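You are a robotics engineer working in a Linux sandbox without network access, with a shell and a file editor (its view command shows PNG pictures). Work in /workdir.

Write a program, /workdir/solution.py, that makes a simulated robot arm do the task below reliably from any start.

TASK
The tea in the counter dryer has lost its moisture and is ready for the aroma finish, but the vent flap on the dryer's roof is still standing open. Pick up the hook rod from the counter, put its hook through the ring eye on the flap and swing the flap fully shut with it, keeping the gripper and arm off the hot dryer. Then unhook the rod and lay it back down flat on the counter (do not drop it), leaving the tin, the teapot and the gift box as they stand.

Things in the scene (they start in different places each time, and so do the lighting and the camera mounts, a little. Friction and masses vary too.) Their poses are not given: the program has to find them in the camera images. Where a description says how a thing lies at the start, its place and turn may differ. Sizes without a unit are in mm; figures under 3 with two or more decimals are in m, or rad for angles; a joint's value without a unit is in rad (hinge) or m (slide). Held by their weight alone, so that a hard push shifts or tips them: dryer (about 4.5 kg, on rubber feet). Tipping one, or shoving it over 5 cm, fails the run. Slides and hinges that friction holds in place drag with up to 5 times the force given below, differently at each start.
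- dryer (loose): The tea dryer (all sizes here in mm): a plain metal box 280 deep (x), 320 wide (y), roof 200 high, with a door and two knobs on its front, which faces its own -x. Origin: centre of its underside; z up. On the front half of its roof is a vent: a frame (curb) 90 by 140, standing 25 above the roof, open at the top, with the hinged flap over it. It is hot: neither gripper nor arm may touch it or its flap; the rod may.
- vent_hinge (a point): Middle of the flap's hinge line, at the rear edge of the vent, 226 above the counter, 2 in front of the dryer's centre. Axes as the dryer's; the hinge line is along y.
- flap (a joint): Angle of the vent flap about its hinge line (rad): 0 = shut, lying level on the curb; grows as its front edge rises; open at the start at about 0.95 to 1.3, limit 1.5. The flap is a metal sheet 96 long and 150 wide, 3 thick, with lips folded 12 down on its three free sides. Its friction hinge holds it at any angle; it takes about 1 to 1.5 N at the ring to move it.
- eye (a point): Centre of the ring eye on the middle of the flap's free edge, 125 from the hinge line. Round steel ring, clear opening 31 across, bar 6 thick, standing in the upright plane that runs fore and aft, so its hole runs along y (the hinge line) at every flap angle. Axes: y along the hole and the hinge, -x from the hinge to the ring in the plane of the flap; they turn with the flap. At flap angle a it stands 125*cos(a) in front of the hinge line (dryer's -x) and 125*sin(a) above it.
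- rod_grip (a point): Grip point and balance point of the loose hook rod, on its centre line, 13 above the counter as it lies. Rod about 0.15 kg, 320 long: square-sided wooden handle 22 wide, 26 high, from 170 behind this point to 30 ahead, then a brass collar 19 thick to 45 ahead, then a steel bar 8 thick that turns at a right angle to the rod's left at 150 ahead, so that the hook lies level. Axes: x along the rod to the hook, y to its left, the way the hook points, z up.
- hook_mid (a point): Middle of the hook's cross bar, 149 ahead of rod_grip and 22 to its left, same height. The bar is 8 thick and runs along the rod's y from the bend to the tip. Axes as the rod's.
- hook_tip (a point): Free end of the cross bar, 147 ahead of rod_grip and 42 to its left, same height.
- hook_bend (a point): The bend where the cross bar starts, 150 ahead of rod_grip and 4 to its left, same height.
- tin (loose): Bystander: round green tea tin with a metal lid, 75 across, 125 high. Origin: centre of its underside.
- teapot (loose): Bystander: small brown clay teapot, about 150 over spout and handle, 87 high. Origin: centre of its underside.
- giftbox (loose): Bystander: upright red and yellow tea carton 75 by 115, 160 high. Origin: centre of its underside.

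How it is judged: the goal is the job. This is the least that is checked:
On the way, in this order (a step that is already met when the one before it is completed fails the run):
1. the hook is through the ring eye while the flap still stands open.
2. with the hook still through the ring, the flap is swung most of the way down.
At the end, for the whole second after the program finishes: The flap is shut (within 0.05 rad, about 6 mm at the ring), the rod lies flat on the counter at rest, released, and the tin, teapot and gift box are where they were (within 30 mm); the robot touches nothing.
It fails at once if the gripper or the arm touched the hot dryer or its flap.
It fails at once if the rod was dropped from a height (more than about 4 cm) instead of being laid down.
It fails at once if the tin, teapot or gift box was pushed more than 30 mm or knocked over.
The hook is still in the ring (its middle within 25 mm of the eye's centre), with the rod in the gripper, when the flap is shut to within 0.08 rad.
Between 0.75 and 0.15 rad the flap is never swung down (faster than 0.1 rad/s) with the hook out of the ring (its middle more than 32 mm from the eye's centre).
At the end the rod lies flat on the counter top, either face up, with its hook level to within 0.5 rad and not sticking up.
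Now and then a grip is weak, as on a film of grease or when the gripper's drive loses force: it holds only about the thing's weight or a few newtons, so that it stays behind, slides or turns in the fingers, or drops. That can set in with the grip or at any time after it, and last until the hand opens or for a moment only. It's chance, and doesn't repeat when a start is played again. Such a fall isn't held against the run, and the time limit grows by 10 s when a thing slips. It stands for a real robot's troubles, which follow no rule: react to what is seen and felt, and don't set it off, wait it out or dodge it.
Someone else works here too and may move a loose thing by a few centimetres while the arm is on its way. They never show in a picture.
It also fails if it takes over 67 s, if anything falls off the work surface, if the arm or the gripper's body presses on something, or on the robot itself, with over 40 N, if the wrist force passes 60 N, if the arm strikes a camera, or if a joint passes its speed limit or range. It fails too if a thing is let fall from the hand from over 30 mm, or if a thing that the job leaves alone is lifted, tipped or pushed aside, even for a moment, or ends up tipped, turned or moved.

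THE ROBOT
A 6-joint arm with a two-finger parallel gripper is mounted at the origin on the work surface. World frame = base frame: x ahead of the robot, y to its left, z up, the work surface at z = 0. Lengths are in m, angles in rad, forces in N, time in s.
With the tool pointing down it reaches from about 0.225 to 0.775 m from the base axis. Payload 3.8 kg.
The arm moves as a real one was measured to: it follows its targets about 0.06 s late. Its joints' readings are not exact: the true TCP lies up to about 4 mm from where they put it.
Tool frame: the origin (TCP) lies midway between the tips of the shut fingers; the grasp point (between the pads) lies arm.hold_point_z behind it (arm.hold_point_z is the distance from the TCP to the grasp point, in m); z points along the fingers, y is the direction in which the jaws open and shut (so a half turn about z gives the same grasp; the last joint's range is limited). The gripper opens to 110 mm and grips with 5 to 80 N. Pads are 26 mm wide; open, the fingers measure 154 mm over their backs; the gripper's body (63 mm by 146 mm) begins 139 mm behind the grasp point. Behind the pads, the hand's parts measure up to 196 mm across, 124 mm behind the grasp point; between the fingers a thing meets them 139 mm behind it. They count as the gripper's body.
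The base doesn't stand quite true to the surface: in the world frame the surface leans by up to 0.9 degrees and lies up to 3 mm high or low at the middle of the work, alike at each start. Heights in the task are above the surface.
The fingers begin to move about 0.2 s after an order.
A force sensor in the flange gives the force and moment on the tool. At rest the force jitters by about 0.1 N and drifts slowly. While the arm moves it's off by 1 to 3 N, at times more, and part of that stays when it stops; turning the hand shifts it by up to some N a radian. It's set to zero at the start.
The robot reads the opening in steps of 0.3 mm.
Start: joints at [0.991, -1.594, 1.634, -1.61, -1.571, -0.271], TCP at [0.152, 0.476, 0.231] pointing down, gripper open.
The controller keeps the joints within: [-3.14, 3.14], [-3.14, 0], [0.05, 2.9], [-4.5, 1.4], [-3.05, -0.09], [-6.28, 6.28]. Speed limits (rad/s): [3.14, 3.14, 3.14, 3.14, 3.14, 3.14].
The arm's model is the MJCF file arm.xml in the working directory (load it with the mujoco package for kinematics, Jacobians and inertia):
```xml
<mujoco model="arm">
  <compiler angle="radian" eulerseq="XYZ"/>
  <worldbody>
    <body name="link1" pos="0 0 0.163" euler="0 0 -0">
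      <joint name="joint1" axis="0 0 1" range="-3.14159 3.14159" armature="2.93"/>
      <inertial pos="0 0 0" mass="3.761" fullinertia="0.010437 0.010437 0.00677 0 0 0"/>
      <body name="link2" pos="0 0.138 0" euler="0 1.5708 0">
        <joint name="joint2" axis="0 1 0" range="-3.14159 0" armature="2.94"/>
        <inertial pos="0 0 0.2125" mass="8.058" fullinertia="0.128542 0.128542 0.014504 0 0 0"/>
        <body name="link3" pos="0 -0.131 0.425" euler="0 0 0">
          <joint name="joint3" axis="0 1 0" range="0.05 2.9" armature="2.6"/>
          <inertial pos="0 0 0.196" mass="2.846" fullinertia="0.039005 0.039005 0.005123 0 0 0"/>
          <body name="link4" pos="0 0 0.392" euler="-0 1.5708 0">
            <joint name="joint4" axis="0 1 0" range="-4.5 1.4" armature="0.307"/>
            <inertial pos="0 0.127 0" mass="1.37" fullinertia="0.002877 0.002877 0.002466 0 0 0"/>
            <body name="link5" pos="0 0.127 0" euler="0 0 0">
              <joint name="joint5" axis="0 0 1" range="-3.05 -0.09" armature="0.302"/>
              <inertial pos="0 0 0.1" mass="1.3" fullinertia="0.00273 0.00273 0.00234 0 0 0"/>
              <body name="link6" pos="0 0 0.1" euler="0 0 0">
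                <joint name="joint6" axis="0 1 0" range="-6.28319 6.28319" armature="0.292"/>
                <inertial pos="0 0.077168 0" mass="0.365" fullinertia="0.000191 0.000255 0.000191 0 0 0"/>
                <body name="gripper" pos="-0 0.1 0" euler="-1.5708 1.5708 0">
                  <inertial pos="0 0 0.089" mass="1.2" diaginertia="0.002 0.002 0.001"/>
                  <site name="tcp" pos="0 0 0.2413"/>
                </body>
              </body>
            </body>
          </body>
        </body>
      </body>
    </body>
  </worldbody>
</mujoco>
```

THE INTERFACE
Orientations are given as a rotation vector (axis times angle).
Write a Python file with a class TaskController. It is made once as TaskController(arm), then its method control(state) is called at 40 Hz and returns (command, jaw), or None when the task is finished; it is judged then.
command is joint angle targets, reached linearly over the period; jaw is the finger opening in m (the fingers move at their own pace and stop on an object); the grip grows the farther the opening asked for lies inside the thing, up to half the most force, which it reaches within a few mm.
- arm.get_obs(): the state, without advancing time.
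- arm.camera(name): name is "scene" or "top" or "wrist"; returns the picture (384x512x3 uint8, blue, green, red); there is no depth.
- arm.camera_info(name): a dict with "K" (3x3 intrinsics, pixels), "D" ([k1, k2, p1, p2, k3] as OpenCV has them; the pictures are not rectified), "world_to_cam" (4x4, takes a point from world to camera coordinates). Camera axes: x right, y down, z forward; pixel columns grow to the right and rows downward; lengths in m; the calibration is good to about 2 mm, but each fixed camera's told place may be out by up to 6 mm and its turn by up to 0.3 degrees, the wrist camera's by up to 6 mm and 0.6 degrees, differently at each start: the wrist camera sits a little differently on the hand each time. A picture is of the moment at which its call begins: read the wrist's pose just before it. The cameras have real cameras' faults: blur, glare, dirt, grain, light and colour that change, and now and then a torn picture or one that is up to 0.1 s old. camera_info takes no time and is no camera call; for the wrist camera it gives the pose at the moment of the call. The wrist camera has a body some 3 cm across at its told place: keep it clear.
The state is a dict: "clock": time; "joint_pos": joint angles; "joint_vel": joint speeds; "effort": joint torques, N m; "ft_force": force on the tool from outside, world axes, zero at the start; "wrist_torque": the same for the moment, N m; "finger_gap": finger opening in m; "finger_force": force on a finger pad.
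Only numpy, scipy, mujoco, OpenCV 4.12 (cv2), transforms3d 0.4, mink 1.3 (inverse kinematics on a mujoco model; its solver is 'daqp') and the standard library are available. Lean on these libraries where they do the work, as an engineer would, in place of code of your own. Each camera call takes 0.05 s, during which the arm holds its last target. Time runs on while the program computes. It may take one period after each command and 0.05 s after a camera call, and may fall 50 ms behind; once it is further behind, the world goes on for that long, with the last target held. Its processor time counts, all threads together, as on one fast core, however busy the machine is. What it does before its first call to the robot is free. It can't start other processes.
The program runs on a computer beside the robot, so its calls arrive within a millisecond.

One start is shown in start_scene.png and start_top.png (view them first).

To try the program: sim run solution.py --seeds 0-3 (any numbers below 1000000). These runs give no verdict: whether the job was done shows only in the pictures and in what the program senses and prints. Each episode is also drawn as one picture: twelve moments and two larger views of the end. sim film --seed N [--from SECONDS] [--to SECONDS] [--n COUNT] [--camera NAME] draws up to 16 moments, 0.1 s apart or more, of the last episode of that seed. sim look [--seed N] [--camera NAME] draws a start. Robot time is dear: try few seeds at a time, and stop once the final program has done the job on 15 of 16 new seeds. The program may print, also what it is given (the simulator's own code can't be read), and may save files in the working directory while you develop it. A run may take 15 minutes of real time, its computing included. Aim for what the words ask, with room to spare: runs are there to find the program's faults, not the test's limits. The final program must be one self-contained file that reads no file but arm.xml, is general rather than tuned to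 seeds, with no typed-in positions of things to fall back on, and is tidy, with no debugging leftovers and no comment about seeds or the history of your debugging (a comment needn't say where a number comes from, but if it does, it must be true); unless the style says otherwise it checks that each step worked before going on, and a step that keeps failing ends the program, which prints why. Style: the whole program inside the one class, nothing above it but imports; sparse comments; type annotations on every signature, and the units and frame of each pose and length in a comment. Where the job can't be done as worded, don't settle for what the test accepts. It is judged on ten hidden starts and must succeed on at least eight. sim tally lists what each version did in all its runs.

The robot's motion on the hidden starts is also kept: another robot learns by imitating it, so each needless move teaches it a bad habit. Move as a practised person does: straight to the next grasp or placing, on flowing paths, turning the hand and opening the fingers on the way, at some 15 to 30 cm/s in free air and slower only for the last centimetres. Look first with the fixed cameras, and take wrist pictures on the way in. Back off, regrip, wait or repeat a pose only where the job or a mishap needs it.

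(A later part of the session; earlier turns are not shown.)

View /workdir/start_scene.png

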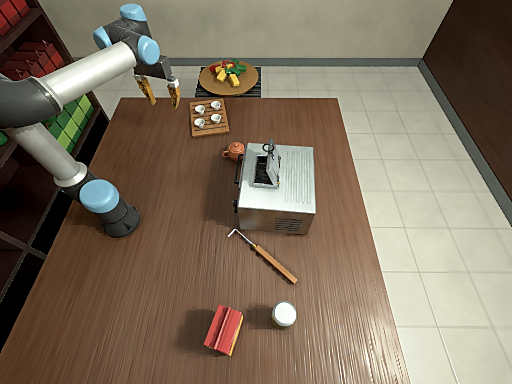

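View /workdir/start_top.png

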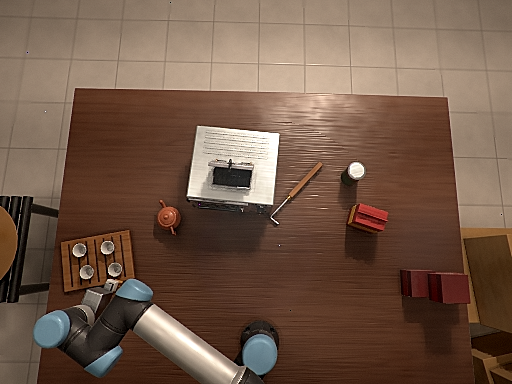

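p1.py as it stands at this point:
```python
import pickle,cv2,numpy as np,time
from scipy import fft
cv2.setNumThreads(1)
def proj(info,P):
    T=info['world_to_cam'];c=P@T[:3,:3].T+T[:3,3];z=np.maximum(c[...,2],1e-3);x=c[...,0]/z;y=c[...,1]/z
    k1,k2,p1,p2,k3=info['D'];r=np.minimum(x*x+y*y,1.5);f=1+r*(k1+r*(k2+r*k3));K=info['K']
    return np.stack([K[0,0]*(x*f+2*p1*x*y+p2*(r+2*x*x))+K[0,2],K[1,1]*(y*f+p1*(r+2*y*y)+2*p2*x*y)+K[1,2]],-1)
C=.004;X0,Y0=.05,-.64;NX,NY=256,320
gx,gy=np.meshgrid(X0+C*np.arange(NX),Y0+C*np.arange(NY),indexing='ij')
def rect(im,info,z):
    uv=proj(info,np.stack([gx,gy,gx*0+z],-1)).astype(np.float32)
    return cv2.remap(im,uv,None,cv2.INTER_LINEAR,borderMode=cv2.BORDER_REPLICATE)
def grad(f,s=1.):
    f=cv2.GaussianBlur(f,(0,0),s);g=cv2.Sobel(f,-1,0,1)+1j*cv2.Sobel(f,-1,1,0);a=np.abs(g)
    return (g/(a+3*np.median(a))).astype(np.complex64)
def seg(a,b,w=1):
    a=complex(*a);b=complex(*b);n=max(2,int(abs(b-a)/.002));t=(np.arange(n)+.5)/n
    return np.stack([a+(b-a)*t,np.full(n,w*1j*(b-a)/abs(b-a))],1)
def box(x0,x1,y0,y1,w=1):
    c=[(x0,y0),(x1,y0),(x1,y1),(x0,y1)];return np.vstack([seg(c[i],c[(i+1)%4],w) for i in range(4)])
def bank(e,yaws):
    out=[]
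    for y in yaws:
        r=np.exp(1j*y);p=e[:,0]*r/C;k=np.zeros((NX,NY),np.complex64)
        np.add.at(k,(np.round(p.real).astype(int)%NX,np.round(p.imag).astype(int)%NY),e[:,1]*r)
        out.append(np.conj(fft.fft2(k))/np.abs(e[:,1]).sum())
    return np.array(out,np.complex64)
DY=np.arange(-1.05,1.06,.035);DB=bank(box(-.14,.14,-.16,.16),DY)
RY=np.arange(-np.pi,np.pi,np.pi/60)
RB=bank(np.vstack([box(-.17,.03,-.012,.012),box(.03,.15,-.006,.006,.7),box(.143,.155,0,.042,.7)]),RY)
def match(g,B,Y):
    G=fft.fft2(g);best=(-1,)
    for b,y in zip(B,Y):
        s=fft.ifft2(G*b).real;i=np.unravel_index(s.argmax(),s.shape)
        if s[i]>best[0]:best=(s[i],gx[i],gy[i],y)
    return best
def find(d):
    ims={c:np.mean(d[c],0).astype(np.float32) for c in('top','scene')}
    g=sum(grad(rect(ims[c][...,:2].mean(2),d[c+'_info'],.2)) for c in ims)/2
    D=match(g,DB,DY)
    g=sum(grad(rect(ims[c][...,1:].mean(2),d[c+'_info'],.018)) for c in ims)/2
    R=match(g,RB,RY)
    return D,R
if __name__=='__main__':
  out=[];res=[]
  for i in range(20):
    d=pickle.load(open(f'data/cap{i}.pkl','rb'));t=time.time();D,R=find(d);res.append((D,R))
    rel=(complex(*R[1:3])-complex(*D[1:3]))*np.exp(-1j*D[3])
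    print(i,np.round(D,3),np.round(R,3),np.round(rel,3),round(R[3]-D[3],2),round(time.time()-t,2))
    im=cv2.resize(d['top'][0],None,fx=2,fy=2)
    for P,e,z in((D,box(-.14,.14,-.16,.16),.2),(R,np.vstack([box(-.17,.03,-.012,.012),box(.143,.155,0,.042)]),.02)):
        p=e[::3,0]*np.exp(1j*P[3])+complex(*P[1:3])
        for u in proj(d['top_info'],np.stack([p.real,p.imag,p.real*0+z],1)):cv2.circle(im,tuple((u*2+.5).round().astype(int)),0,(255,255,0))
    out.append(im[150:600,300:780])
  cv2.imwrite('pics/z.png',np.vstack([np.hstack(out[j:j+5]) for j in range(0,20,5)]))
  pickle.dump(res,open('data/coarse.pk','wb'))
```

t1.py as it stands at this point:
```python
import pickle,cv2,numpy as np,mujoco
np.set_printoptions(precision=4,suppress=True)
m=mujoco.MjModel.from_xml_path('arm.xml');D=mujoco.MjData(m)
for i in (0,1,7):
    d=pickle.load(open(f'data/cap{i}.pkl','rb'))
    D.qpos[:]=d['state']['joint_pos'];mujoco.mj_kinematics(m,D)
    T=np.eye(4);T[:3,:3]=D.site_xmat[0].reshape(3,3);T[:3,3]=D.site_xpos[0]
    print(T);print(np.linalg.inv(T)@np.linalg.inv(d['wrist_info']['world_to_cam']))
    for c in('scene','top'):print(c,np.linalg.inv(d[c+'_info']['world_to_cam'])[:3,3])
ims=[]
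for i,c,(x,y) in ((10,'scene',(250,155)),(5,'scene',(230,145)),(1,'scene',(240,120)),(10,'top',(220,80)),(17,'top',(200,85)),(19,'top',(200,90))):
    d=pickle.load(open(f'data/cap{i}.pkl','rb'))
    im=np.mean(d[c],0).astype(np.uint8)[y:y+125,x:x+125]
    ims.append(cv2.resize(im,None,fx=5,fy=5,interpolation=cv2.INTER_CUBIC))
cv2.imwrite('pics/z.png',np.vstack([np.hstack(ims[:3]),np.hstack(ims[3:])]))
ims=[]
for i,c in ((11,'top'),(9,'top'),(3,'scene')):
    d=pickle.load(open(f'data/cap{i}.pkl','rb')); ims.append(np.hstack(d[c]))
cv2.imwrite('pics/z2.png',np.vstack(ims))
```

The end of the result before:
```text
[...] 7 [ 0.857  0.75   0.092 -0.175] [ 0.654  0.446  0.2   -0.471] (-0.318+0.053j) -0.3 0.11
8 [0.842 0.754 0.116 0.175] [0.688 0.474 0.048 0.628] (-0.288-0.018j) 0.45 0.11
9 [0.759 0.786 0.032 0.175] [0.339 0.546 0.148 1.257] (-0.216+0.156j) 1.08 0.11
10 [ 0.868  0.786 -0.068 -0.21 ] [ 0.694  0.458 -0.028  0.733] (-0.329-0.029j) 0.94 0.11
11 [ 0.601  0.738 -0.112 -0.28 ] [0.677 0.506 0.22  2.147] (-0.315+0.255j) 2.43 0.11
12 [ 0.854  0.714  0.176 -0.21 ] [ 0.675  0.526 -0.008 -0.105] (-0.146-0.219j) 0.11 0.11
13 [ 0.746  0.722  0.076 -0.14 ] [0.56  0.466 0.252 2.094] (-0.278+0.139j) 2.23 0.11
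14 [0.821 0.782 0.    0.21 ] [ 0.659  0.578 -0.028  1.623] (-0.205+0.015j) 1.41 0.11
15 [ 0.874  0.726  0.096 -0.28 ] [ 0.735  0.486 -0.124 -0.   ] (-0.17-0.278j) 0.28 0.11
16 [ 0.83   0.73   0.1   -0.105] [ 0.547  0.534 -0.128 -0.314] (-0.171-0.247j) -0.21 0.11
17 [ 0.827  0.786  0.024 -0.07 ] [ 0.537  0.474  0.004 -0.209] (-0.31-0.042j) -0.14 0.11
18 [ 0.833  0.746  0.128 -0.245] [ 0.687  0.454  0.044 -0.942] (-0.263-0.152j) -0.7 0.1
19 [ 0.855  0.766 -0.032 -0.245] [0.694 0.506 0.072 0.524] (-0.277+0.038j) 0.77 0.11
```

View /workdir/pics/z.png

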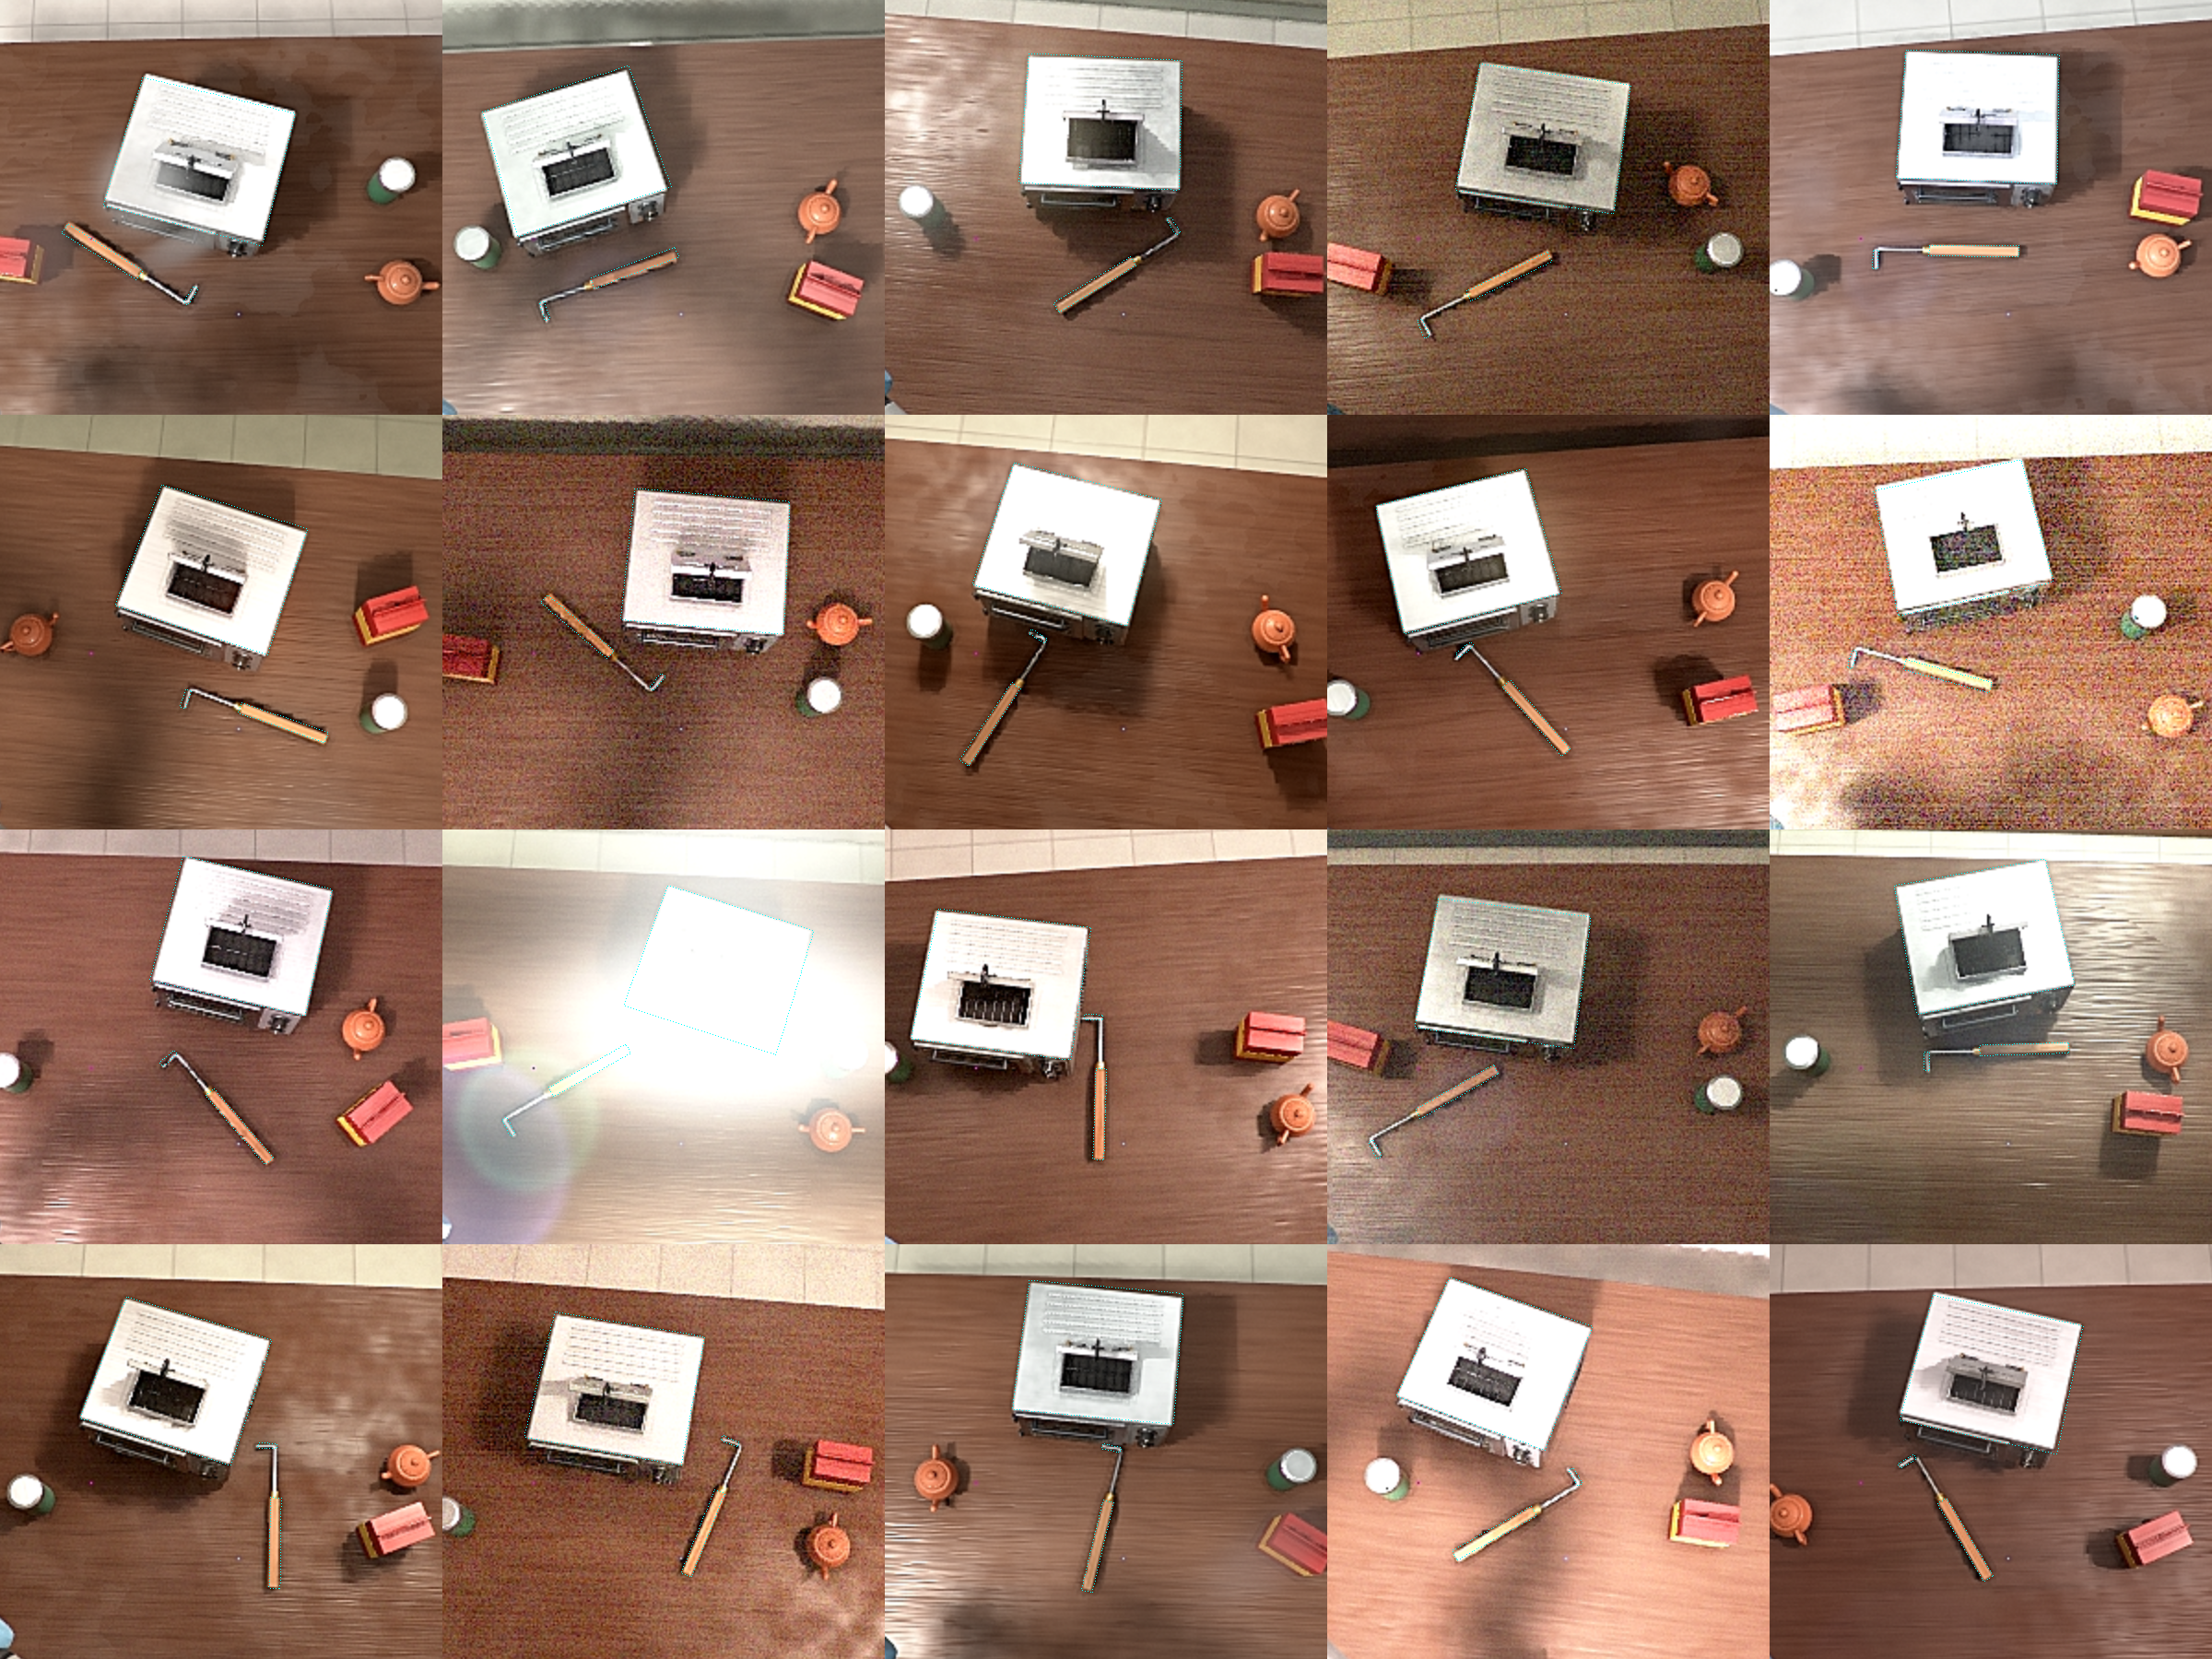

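```bash
cd /workdir; python - <<'E'
src=open('p1.py').read().split("if __name__")[0]
open('exp1.py','w').write(src+'''
import mujoco,mink
from scipy.spatial.transform import Rotation as Ro
def pose(v):
    T=np.eye(4);T[:3,:3]=Ro.from_euler('ZXY',v[3:]).as_matrix();T[:3,3]=v[:3];return T
FL=np.diag([-1.,1,-1,1])
class TaskController:
    def __init__(s,arm):
        s.arm=arm;s.m=mujoco.MjModel.from_xml_path('arm.xml');s.cfg=mink.Configuration(s.m);s.task=mink.FrameTask('tcp','site',1,.3)
        s.g=s.job();s.log=[];s.pics=[];s.jaw=.11;s.tag=''
    def control(s,st):
        s.st=st
        r=next(s.g,None)
        if r is None: pickle.dump((s.log,s.pics,s.D,s.R),open('data/e1_%d.pkl'%int(s.D[1]*1000),'wb'));return None
        s.log.append(dict(st,cmd=s.v.copy(),tag=s.tag));return r
    def cmd(s,v):
        s.v=np.array(v,float);s.task.set_target(mink.SE3.from_matrix(pose(v)@FL))
        for i in range(3):s.cfg.integrate_inplace(mink.solve_ik(s.cfg,[s.task],1,'daqp',1e-6),1)
        return s.cfg.q.copy(),s.jaw
    def go(s,v,T,stop=None,pic=None):
        a=s.v.copy();n=int(T*40)
        for i in range(1,n+1):
            u=i/n;yield s.cmd(a+(np.array(v)-a)*(u*u*(3-2*u)))
            if pic and i==int(n*pic): s.snap(['wrist'])
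            if stop and stop():return
    def snap(s,cs=('wrist','scene','top')):
        for c in cs:
            st=s.arm.get_obs();info=s.arm.camera_info(c);s.pics.append((s.tag,c,info,s.arm.camera(c),st))
    def job(s):
        s.cfg.update(s.st['joint_pos']);T=s.cfg.get_transform_frame_to_world('tcp','site').as_matrix()@FL
        s.v=np.r_[T[:3,3],Ro.from_matrix(T[:3,:3]).as_euler('ZXY')]
        d={}
        for c in('scene','top'):d[c+'_info']=s.arm.camera_info(c);d[c]=[s.arm.camera(c) for i in range(2)]
        s.tag='start';s.snap()
        D,R=s.D,s.R=find(d);print(D,R);b=.6
        u=np.array([np.cos(R[3]),np.sin(R[3])]);g=np.r_[np.array(R[1:3])+u*.018,.012,R[3],0,-b]
        up=lambda v,h:v+[0,0,h,0,0,0]
        s.jaw=.06;s.tag='fly'
        yield from s.go(up(g,.18),2.5,pic=.5)
        s.tag='above';yield from s.go(up(g,.08),1);yield from s.go(s.v,.2);s.snap()
        s.tag='down';f0=s.st['ft_force'][2]
        yield from s.go(up(g,.02),.8)
        f0=s.st['ft_force'][2]
        yield from s.go(up(g,-.015),2.5,stop=lambda:s.st['ft_force'][2]-f0>4);print('touch',s.v[2])
        yield from s.go(up(s.v,.004),.3);g=s.v.copy();s.snap(['wrist'])
        s.tag='close';s.jaw=0;yield from s.go(s.v,1.2);print(s.st['finger_gap'],s.st['finger_force']);s.snap()
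        s.tag='lift';yield from s.go(up(g,.33),1.6)
        c=np.array([np.cos(D[3]),np.sin(D[3])]);l=np.array([-c[1],c[0]])
        for k,(bk,sd,z,p) in enumerate(((.26,.09,.40,-b),(.19,.075,.34,-b),(.16,.06,.42,0))):
            s.tag='hover%d'%k;yield from s.go(np.r_[np.array(D[1:3])-c*bk-l*sd,z,D[3],0,p],1.3);yield from s.go(s.v,.2);s.snap()
        s.tag='back';g2=g.copy();g2[5]+=.3
        yield from s.go(up(g2,.33),1.3);yield from s.go(up(g2,.05),1.6);yield from s.go(s.v,.3);s.snap()
        s.tag='press';f0=s.st['ft_force'][2]
        yield from s.go(up(g2,.012),3.,stop=lambda:s.st['ft_force'][2]-f0>16);yield from s.go(s.v,.5);s.snap()
        s.tag='rel';yield from s.go(up(g2,.05),.7);s.snap()
''')
E
sim run exp1.py --seeds 10; ls data pics
```

```text
seed 10: ran (24.33 s, 0.06 s of it while the program computed)
  peaks (forces smoothed over 0.04 s; joint_speed as a share of its limit): {'wrist_N': 6.3, 'joint_speed': 0.46}
  printed:
    (np.float32(0.8667507), np.float64(0.786), np.float64(-0.06799999999999995), np.float64(-0.21000000000000196)) (np.float32(0.6931181), np.float64(0.458), np.float64(-0.028000000000000025), np.float64(0.7330382858376074))
    touch 0.0032766900000000022
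    0.019941999999999998 39.93636647108465
seed 10 drawn, picture: /workdir/pics/film_21_10.png
1 run
data:
cap0.pkl
cap1.pkl
cap10.pkl
cap11.pkl
cap12.pkl
cap13.pkl
cap14.pkl
cap15.pkl
cap16.pkl
cap17.pkl
cap18.pkl
cap19.pkl
cap2.pkl
cap3.pkl
cap4.pkl
cap5.pkl
cap6.pkl
cap7.pkl
cap8.pkl
cap9.pkl
coarse.pk
e1_786.pkl

pics:
film_21_10.png
look_1.png
look_2.png
look_3.png
look_4.png
look_5.png
m_scene0.png
m_scene10.png
m_top0.png
m_top10.png
z.png
z2.png
```

```bash
cd /workdir; cat > v1.py <<'E'
import pickle,cv2,numpy as np,sys
np.set_printoptions(precision=3,suppress=True,linewidth=170)
log,pics,D,R=pickle.load(open(sys.argv[1],'rb'))
w=[p for p in pics if p[1]=='wrist'];ims=[]
for p in w:
    im=p[3].copy();cv2.putText(im,p[0],(5,20),0,.7,(0,255,255),2);ims.append(im)
ims+=[ims[0]*0]*(-len(ims)%4)
cv2.imwrite('pics/z.png',np.vstack([np.hstack(ims[j:j+4]) for j in range(0,len(ims),4)]))
for l in log[::4]:
    if l['tag'] in('close','lift','press','rel'):print(l['tag'],round(l['clock'],2),l['cmd'][2].round(4),l['ft_force'],l['wrist_torque'],round(l['finger_gap'],4),round(l['finger_force'],1))
E
python v1.py data/e1_786.pkl
```

View /workdir/pics/z.png

View /workdir/pics/film_21_10.png

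```text
close 7.36 0.0073 [0.617 1.111 0.041] [-0.981  1.11  -0.016] 0.0602 0.0
close 7.46 0.0073 [0.74  1.154 0.286] [-0.991  1.109 -0.025] 0.0602 0.0
close 7.56 0.0073 [0.634 0.975 0.164] [-0.991  1.113 -0.02 ] 0.0429 0.0
close 7.66 0.0073 [0.419 0.941 0.391] [-0.916  1.112  0.009] 0.0199 39.9
close 7.76 0.0073 [0.521 1.304 0.253] [-0.936  1.098 -0.005] 0.0199 39.9
close 7.86 0.0073 [0.658 1.086 0.593] [-0.931  1.092 -0.009] 0.0199 39.9
close 7.96 0.0073 [0.659 1.225 0.481] [-0.938  1.08  -0.019] 0.0199 39.9
close 8.06 0.0073 [0.279 0.97  0.531] [-0.938  1.096 -0.007] 0.0199 39.9
close 8.16 0.0073 [0.389 1.093 0.605] [-0.94   1.087 -0.007] 0.0199 39.9
close 8.26 0.0073 [0.684 1.17  0.457] [-0.938  1.077 -0.001] 0.0199 39.9
close 8.36 0.0073 [0.507 1.331 0.617] [-0.931  1.091 -0.019] 0.0199 39.9
close 8.46 0.0073 [1.018 1.131 0.508] [-0.933  1.094 -0.013] 0.0199 39.9
lift 8.71 0.011 [ 0.928  1.424 -2.725] [-1.212  1.36  -0.015] 0.0199 39.9
lift 8.81 0.0215 [ 0.276  0.628 -3.59 ] [-1.233  1.347 -0.   ] 0.0199 39.9
lift 8.91 0.0377 [-0.127  1.157 -2.838] [-1.218  1.344 -0.028] 0.0199 39.9
lift 9.01 0.0588 [ 0.628  1.739 -2.146] [-1.217  1.333 -0.028] 0.0199 39.9
lift 9.11 0.0838 [ 1.06   1.067 -2.155] [-1.21   1.313 -0.014] 0.0199 39.9
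lift 9.21 0.1117 [ 0.293  1.005 -2.575] [-1.203  1.293 -0.026] 0.0199 39.9
lift 9.31 0.1415 [ 0.453  0.772 -2.947] [-1.189  1.294 -0.029] 0.0199 39.9
lift 9.41 0.1723 [-0.136  0.518 -1.498] [-1.167  1.275 -0.017] 0.0199 39.9
lift 9.51 0.2031 [ 0.503  0.566 -1.91 ] [-1.164  1.266 -0.021] 0.0199 39.9
lift 9.61 0.2329 [ 0.517  1.774 -1.772] [-1.17   1.252 -0.018] 0.0199 39.9
lift 9.71 0.2607 [ 0.269  0.93  -1.434] [-1.127  1.236 -0.021] 0.0199 39.9
lift 9.81 0.2857 [-0.186  0.914 -1.106] [-1.133  1.208 -0.018] 0.0199 39.9
lift 9.91 0.3068 [ 1.316  0.584 -1.207] [-1.119  1.226 -0.022] 0.0199 39.9
lift 10.01 0.3231 [-0.059  1.517 -1.199] [-1.103  1.205 -0.015] 0.0199 39.9
lift 10.11 0.3336 [ 0.094  0.264 -0.898] [-1.085  1.183 -0.008] 0.0199 39.9
lift 10.21 0.3373 [ 0.59   1.455 -0.555] [-1.081  1.181 -0.007] 0.0199 39.9
press 18.61 0.0572 [ 0.45   0.863 -0.924] [-0.579  0.667  0.002] 0.0199 39.9
press 18.71 0.0568 [ 0.142  1.031 -1.171] [-0.564  0.655  0.008] 0.0199 39.9
press 18.81 0.0562 [ 0.249  0.904 -1.097] [-0.564  0.664 -0.002] 0.0199 39.9
press 18.91 0.0554 [-0.073  1.054 -0.847] [-0.565  0.65   0.003] 0.0199 39.9
press 19.01 0.0545 [ 0.358  0.584 -1.121] [-0.559  0.658  0.001] 0.0199 39.9
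press 19.11 0.0533 [ 0.118  0.799 -1.018] [-0.569  0.657 -0.013] 0.0199 39.9
press 19.21 0.052 [ 0.083  1.031 -1.017] [-0.564  0.658 -0.012] 0.0199 39.9
press 19.31 0.0506 [ 0.284  0.65  -0.886] [-0.552  0.655 -0.003] 0.0199 39.9
press 19.41 0.0491 [ 0.229  0.829 -0.847] [-0.554  0.657 -0.005] 0.0199 39.9
press 19.51 0.0474 [ 0.353  0.484 -0.746] [-0.561  0.662 -0.004] 0.0199 39.9
press 19.61 0.0457 [ 0.133  0.712 -0.908] [-0.575  0.662 -0.012] 0.0199 39.9
press 19.71 0.0439 [ 0.219  1.15  -0.911] [-0.564  0.665 -0.015] 0.0199 39.9
press 19.81 0.0421 [-0.105  0.901 -0.527] [-0.577  0.655  0.001] 0.0199 39.9
press 19.91 0.0402 [ 0.182  0.64  -1.166] [-0.575  0.664 -0.005] 0.0199 39.9
press 20.01 0.0383 [-0.051  0.113 -0.98 ] [-0.552  0.658 -0.005] 0.0199 39.9
press 20.11 0.0364 [ 0.407  1.155 -1.272] [-0.568  0.67  -0.013] 0.0199 39.9
press 20.21 0.0345 [ 0.513  0.768 -0.496] [-0.539  0.683 -0.012] 0.0199 39.9
press 20.31 0.0327 [-0.13   1.562  0.191] [-0.419  0.554  0.016] 0.0199 40.0
press 20.41 0.0309 [0.073 0.796 0.6  ] [-0.364  0.507  0.009] 0.0199 40.0
press 20.51 0.0291 [0.435 0.497 1.591] [-0.341  0.446 -0.014] 0.0199 40.0
press 20.61 0.0275 [-0.043  0.081  1.897] [-0.297  0.409 -0.004] 0.0199 40.0
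press 20.71 0.0259 [-0.041  0.309  1.963] [-0.276  0.368  0.017] 0.0199 40.0
press 20.81 0.0245 [-0.37   0.247  1.968] [-0.244  0.343 -0.003] 0.0199 40.0
press 20.91 0.0232 [-0.258  0.189  2.285] [-0.207  0.326 -0.009] 0.0199 40.0
press 21.01 0.0221 [-0.361  0.108  2.53 ] [-0.173  0.291  0.006] 0.0199 40.0
press 21.11 0.0211 [-0.115  0.063  3.365] [-0.157  0.27   0.005] 0.0199 40.0
press 21.21 0.0203 [-0.405 -0.123  3.219] [-0.132  0.252  0.019] 0.0199 40.0
press 21.31 0.0198 [-0.339 -0.069  2.882] [-0.119  0.241 -0.007] 0.0199 40.0
press 21.41 0.0194 [-0.678  0.111  3.185] [-0.125  0.242  0.003] 0.0199 40.0
press 21.51 0.0193 [-0.523 -0.328  3.528] [-0.161  0.266  0.001] 0.0199 40.0
press 21.61 0.0193 [-0.607 -0.292  3.302] [-0.116  0.263  0.008] 0.0199 40.0
press 21.71 0.0193 [-0.552 -0.204  3.619] [-0.118  0.258  0.019] 0.0199 40.0
press 21.81 0.0193 [-0.352 -0.068  3.19 ] [-0.1    0.272  0.019] 0.0199 40.0
press 21.91 0.0193 [-0.469 -0.082  3.426] [-0.114  0.254  0.017] 0.0199 40.0
press 22.01 0.0193 [-0.126 -0.174  3.172] [-0.113  0.269  0.013] 0.0199 40.0
rel 22.26 0.0214 [1.245 0.707 1.759] [ 0.013 -0.018 -0.051] 0.0199 40.0
rel 22.36 0.0268 [ 0.531  1.314 -0.421] [-0.32   0.391 -0.019] 0.0199 40.0
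rel 22.46 0.0342 [ 0.627  0.498 -2.107] [-0.551  0.631 -0.011] 0.0199 40.0
rel 22.56 0.0423 [ 0.738  0.444 -2.348] [-0.587  0.671 -0.023] 0.0199 40.0
rel 22.66 0.0497 [ 0.494  0.57  -1.914] [-0.604  0.648 -0.013] 0.0199 40.0
rel 22.76 0.0552 [ 0.767  1.11  -1.324] [-0.574  0.633 -0.001] 0.0199 40.0
rel 22.86 0.0573 [-0.321  0.963 -1.197] [-0.57   0.623 -0.   ] 0.0199 40.0
```

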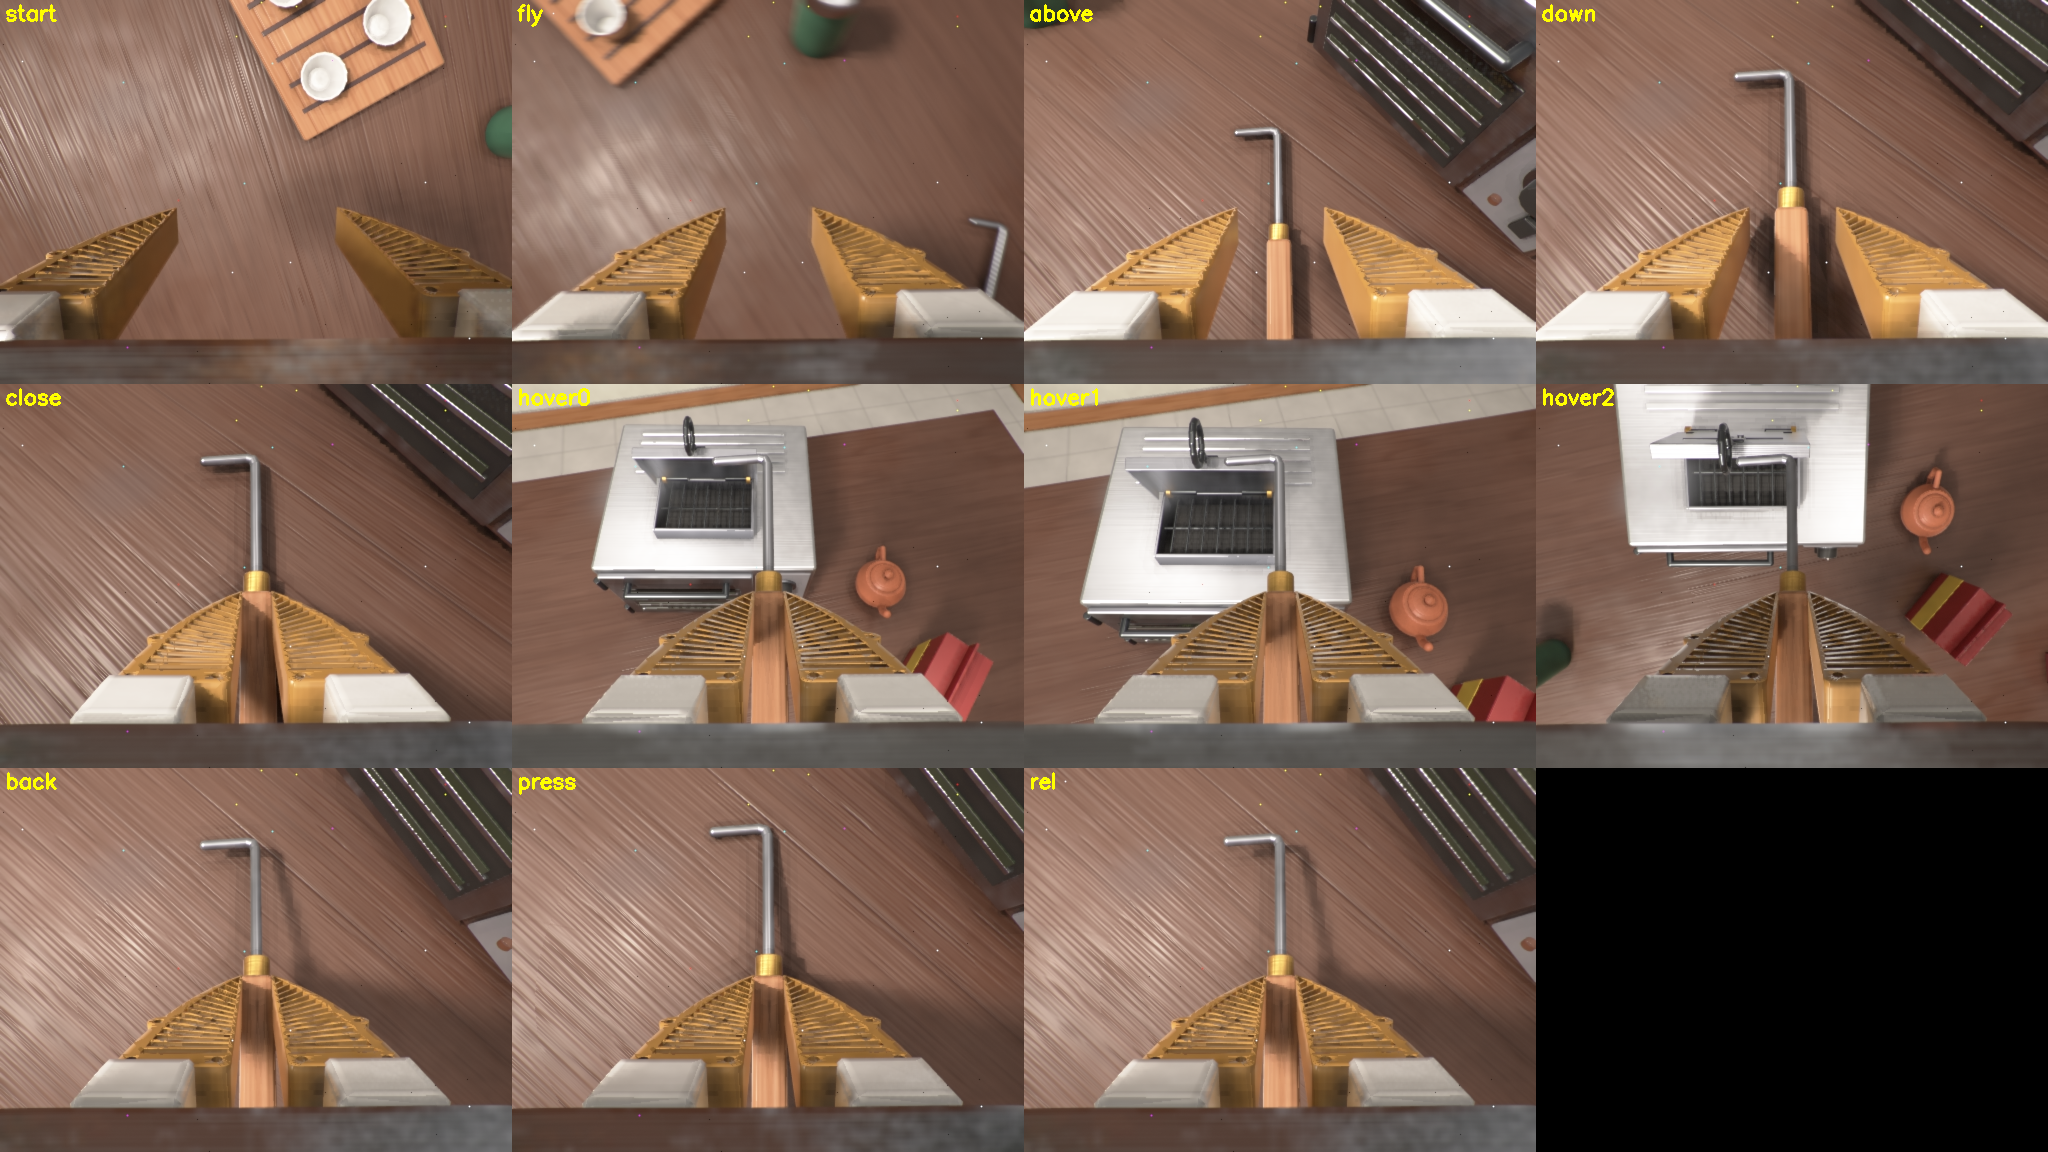

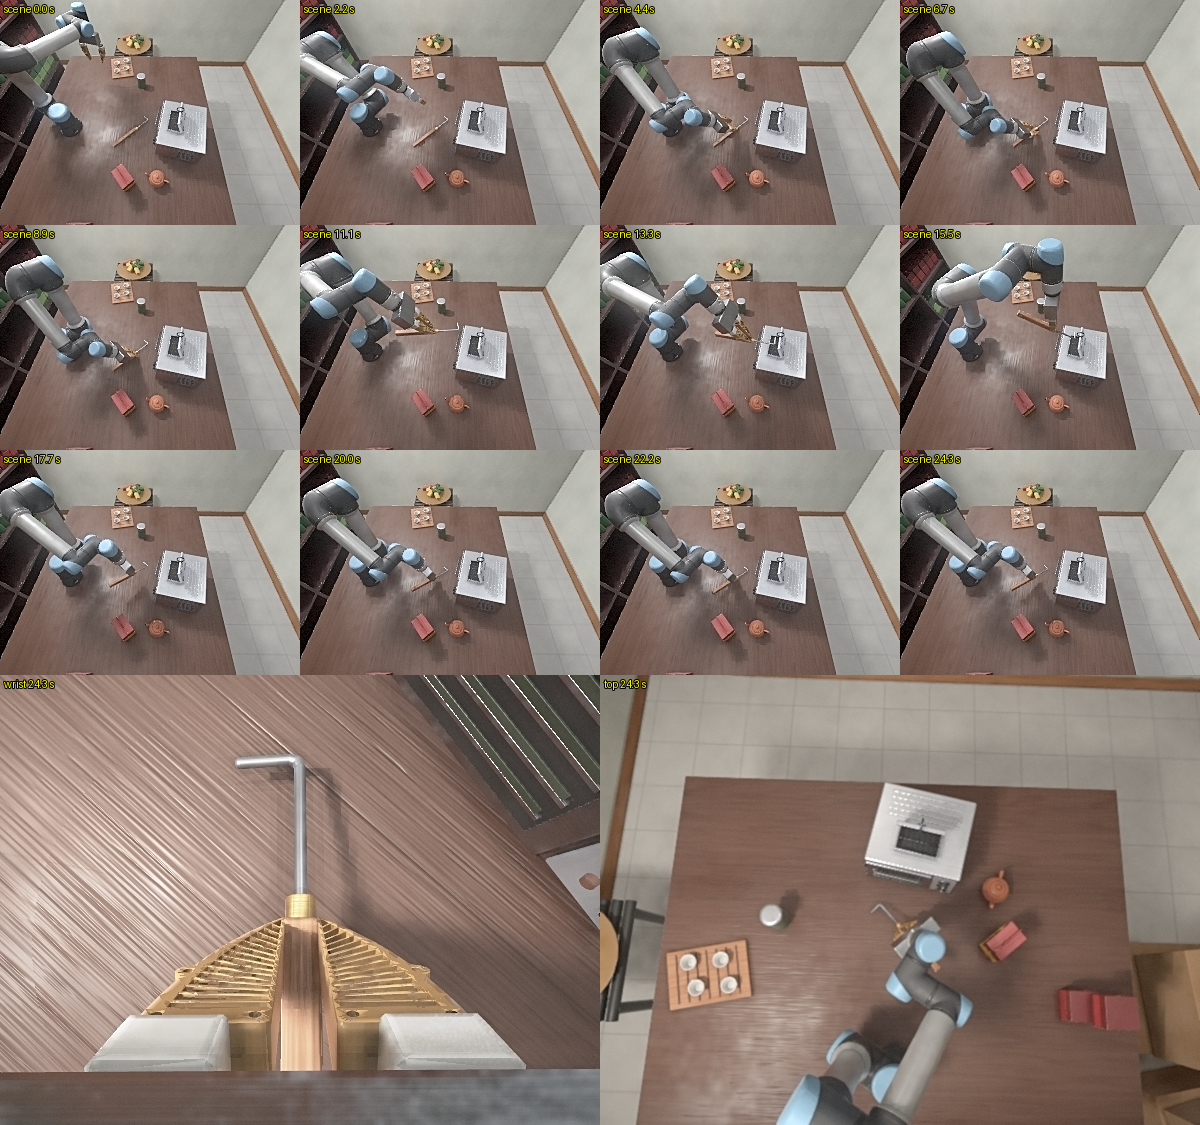

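```bash
cd /workdir; cat > v2.py <<'E'
import pickle,cv2,numpy as np,sys
from p1 import *
log,pics,D,R=pickle.load(open('data/e1_786.pkl','rb'))
P={(p[0],p[1]):p for p in pics}
ims=[]
for k,(x,y) in ((('hover0','wrist'),(70,10)),(('hover1','wrist'),(50,10)),(('hover2','wrist'),(70,0))):
    ims.append(cv2.resize(P[k][3][y:y+260,x:x+280],None,fx=3,fy=3,interpolation=cv2.INTER_CUBIC))
i2=[cv2.resize(P[k,'scene'][3][110:240,210:350],None,fx=6,fy=6,interpolation=cv2.INTER_CUBIC) for k in('hover0','hover1','hover2')]
cv2.imwrite('pics/z.png',np.vstack([np.hstack(ims),np.hstack(i2)]))
def tri(obs):
    A=[];b=[]
    for k,uv in obs:
        i=P[k][2];n=cv2.undistortPoints(np.array([[uv]],float),i['K'],i['D'])[0,0];T=np.linalg.inv(i['world_to_cam']);d=T[:3,:3]@np.r_[n,1];d/=np.linalg.norm(d);M=np.eye(3)-np.outer(d,d);A.append(M);b.append(M@T[:3,3])
    p=np.linalg.lstsq(np.vstack(A),np.concatenate(b))[0];c=(complex(*p[:2])-complex(*D[1:3]))*np.exp(-1j*D[3]);return np.round([c.real,c.imag,p[2]],4)
h=[('hover%d'%i,'wrist') for i in range(3)]
print('handleL',tri(zip(h,[(113,210),(99,238),(132,179)])))
print('roof FL',tri(zip(h,[(81,185),(57,218),(94,160)])))
print('roof FR',tri(zip(h,[(304,185),(327,218),(328,160)])))
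print('ring',tri(zip(h,[(177,52),(173,58),(188,64)])))
E
python v2.py
```

View /workdir/pics/z.png

```text
handleL [-0.1681  0.1138  0.1817]
roof FL [-0.1413  0.1597  0.1949]
roof FR [-0.1419 -0.1523  0.1963]
ring [-0.0435  0.0013  0.34  ]
```

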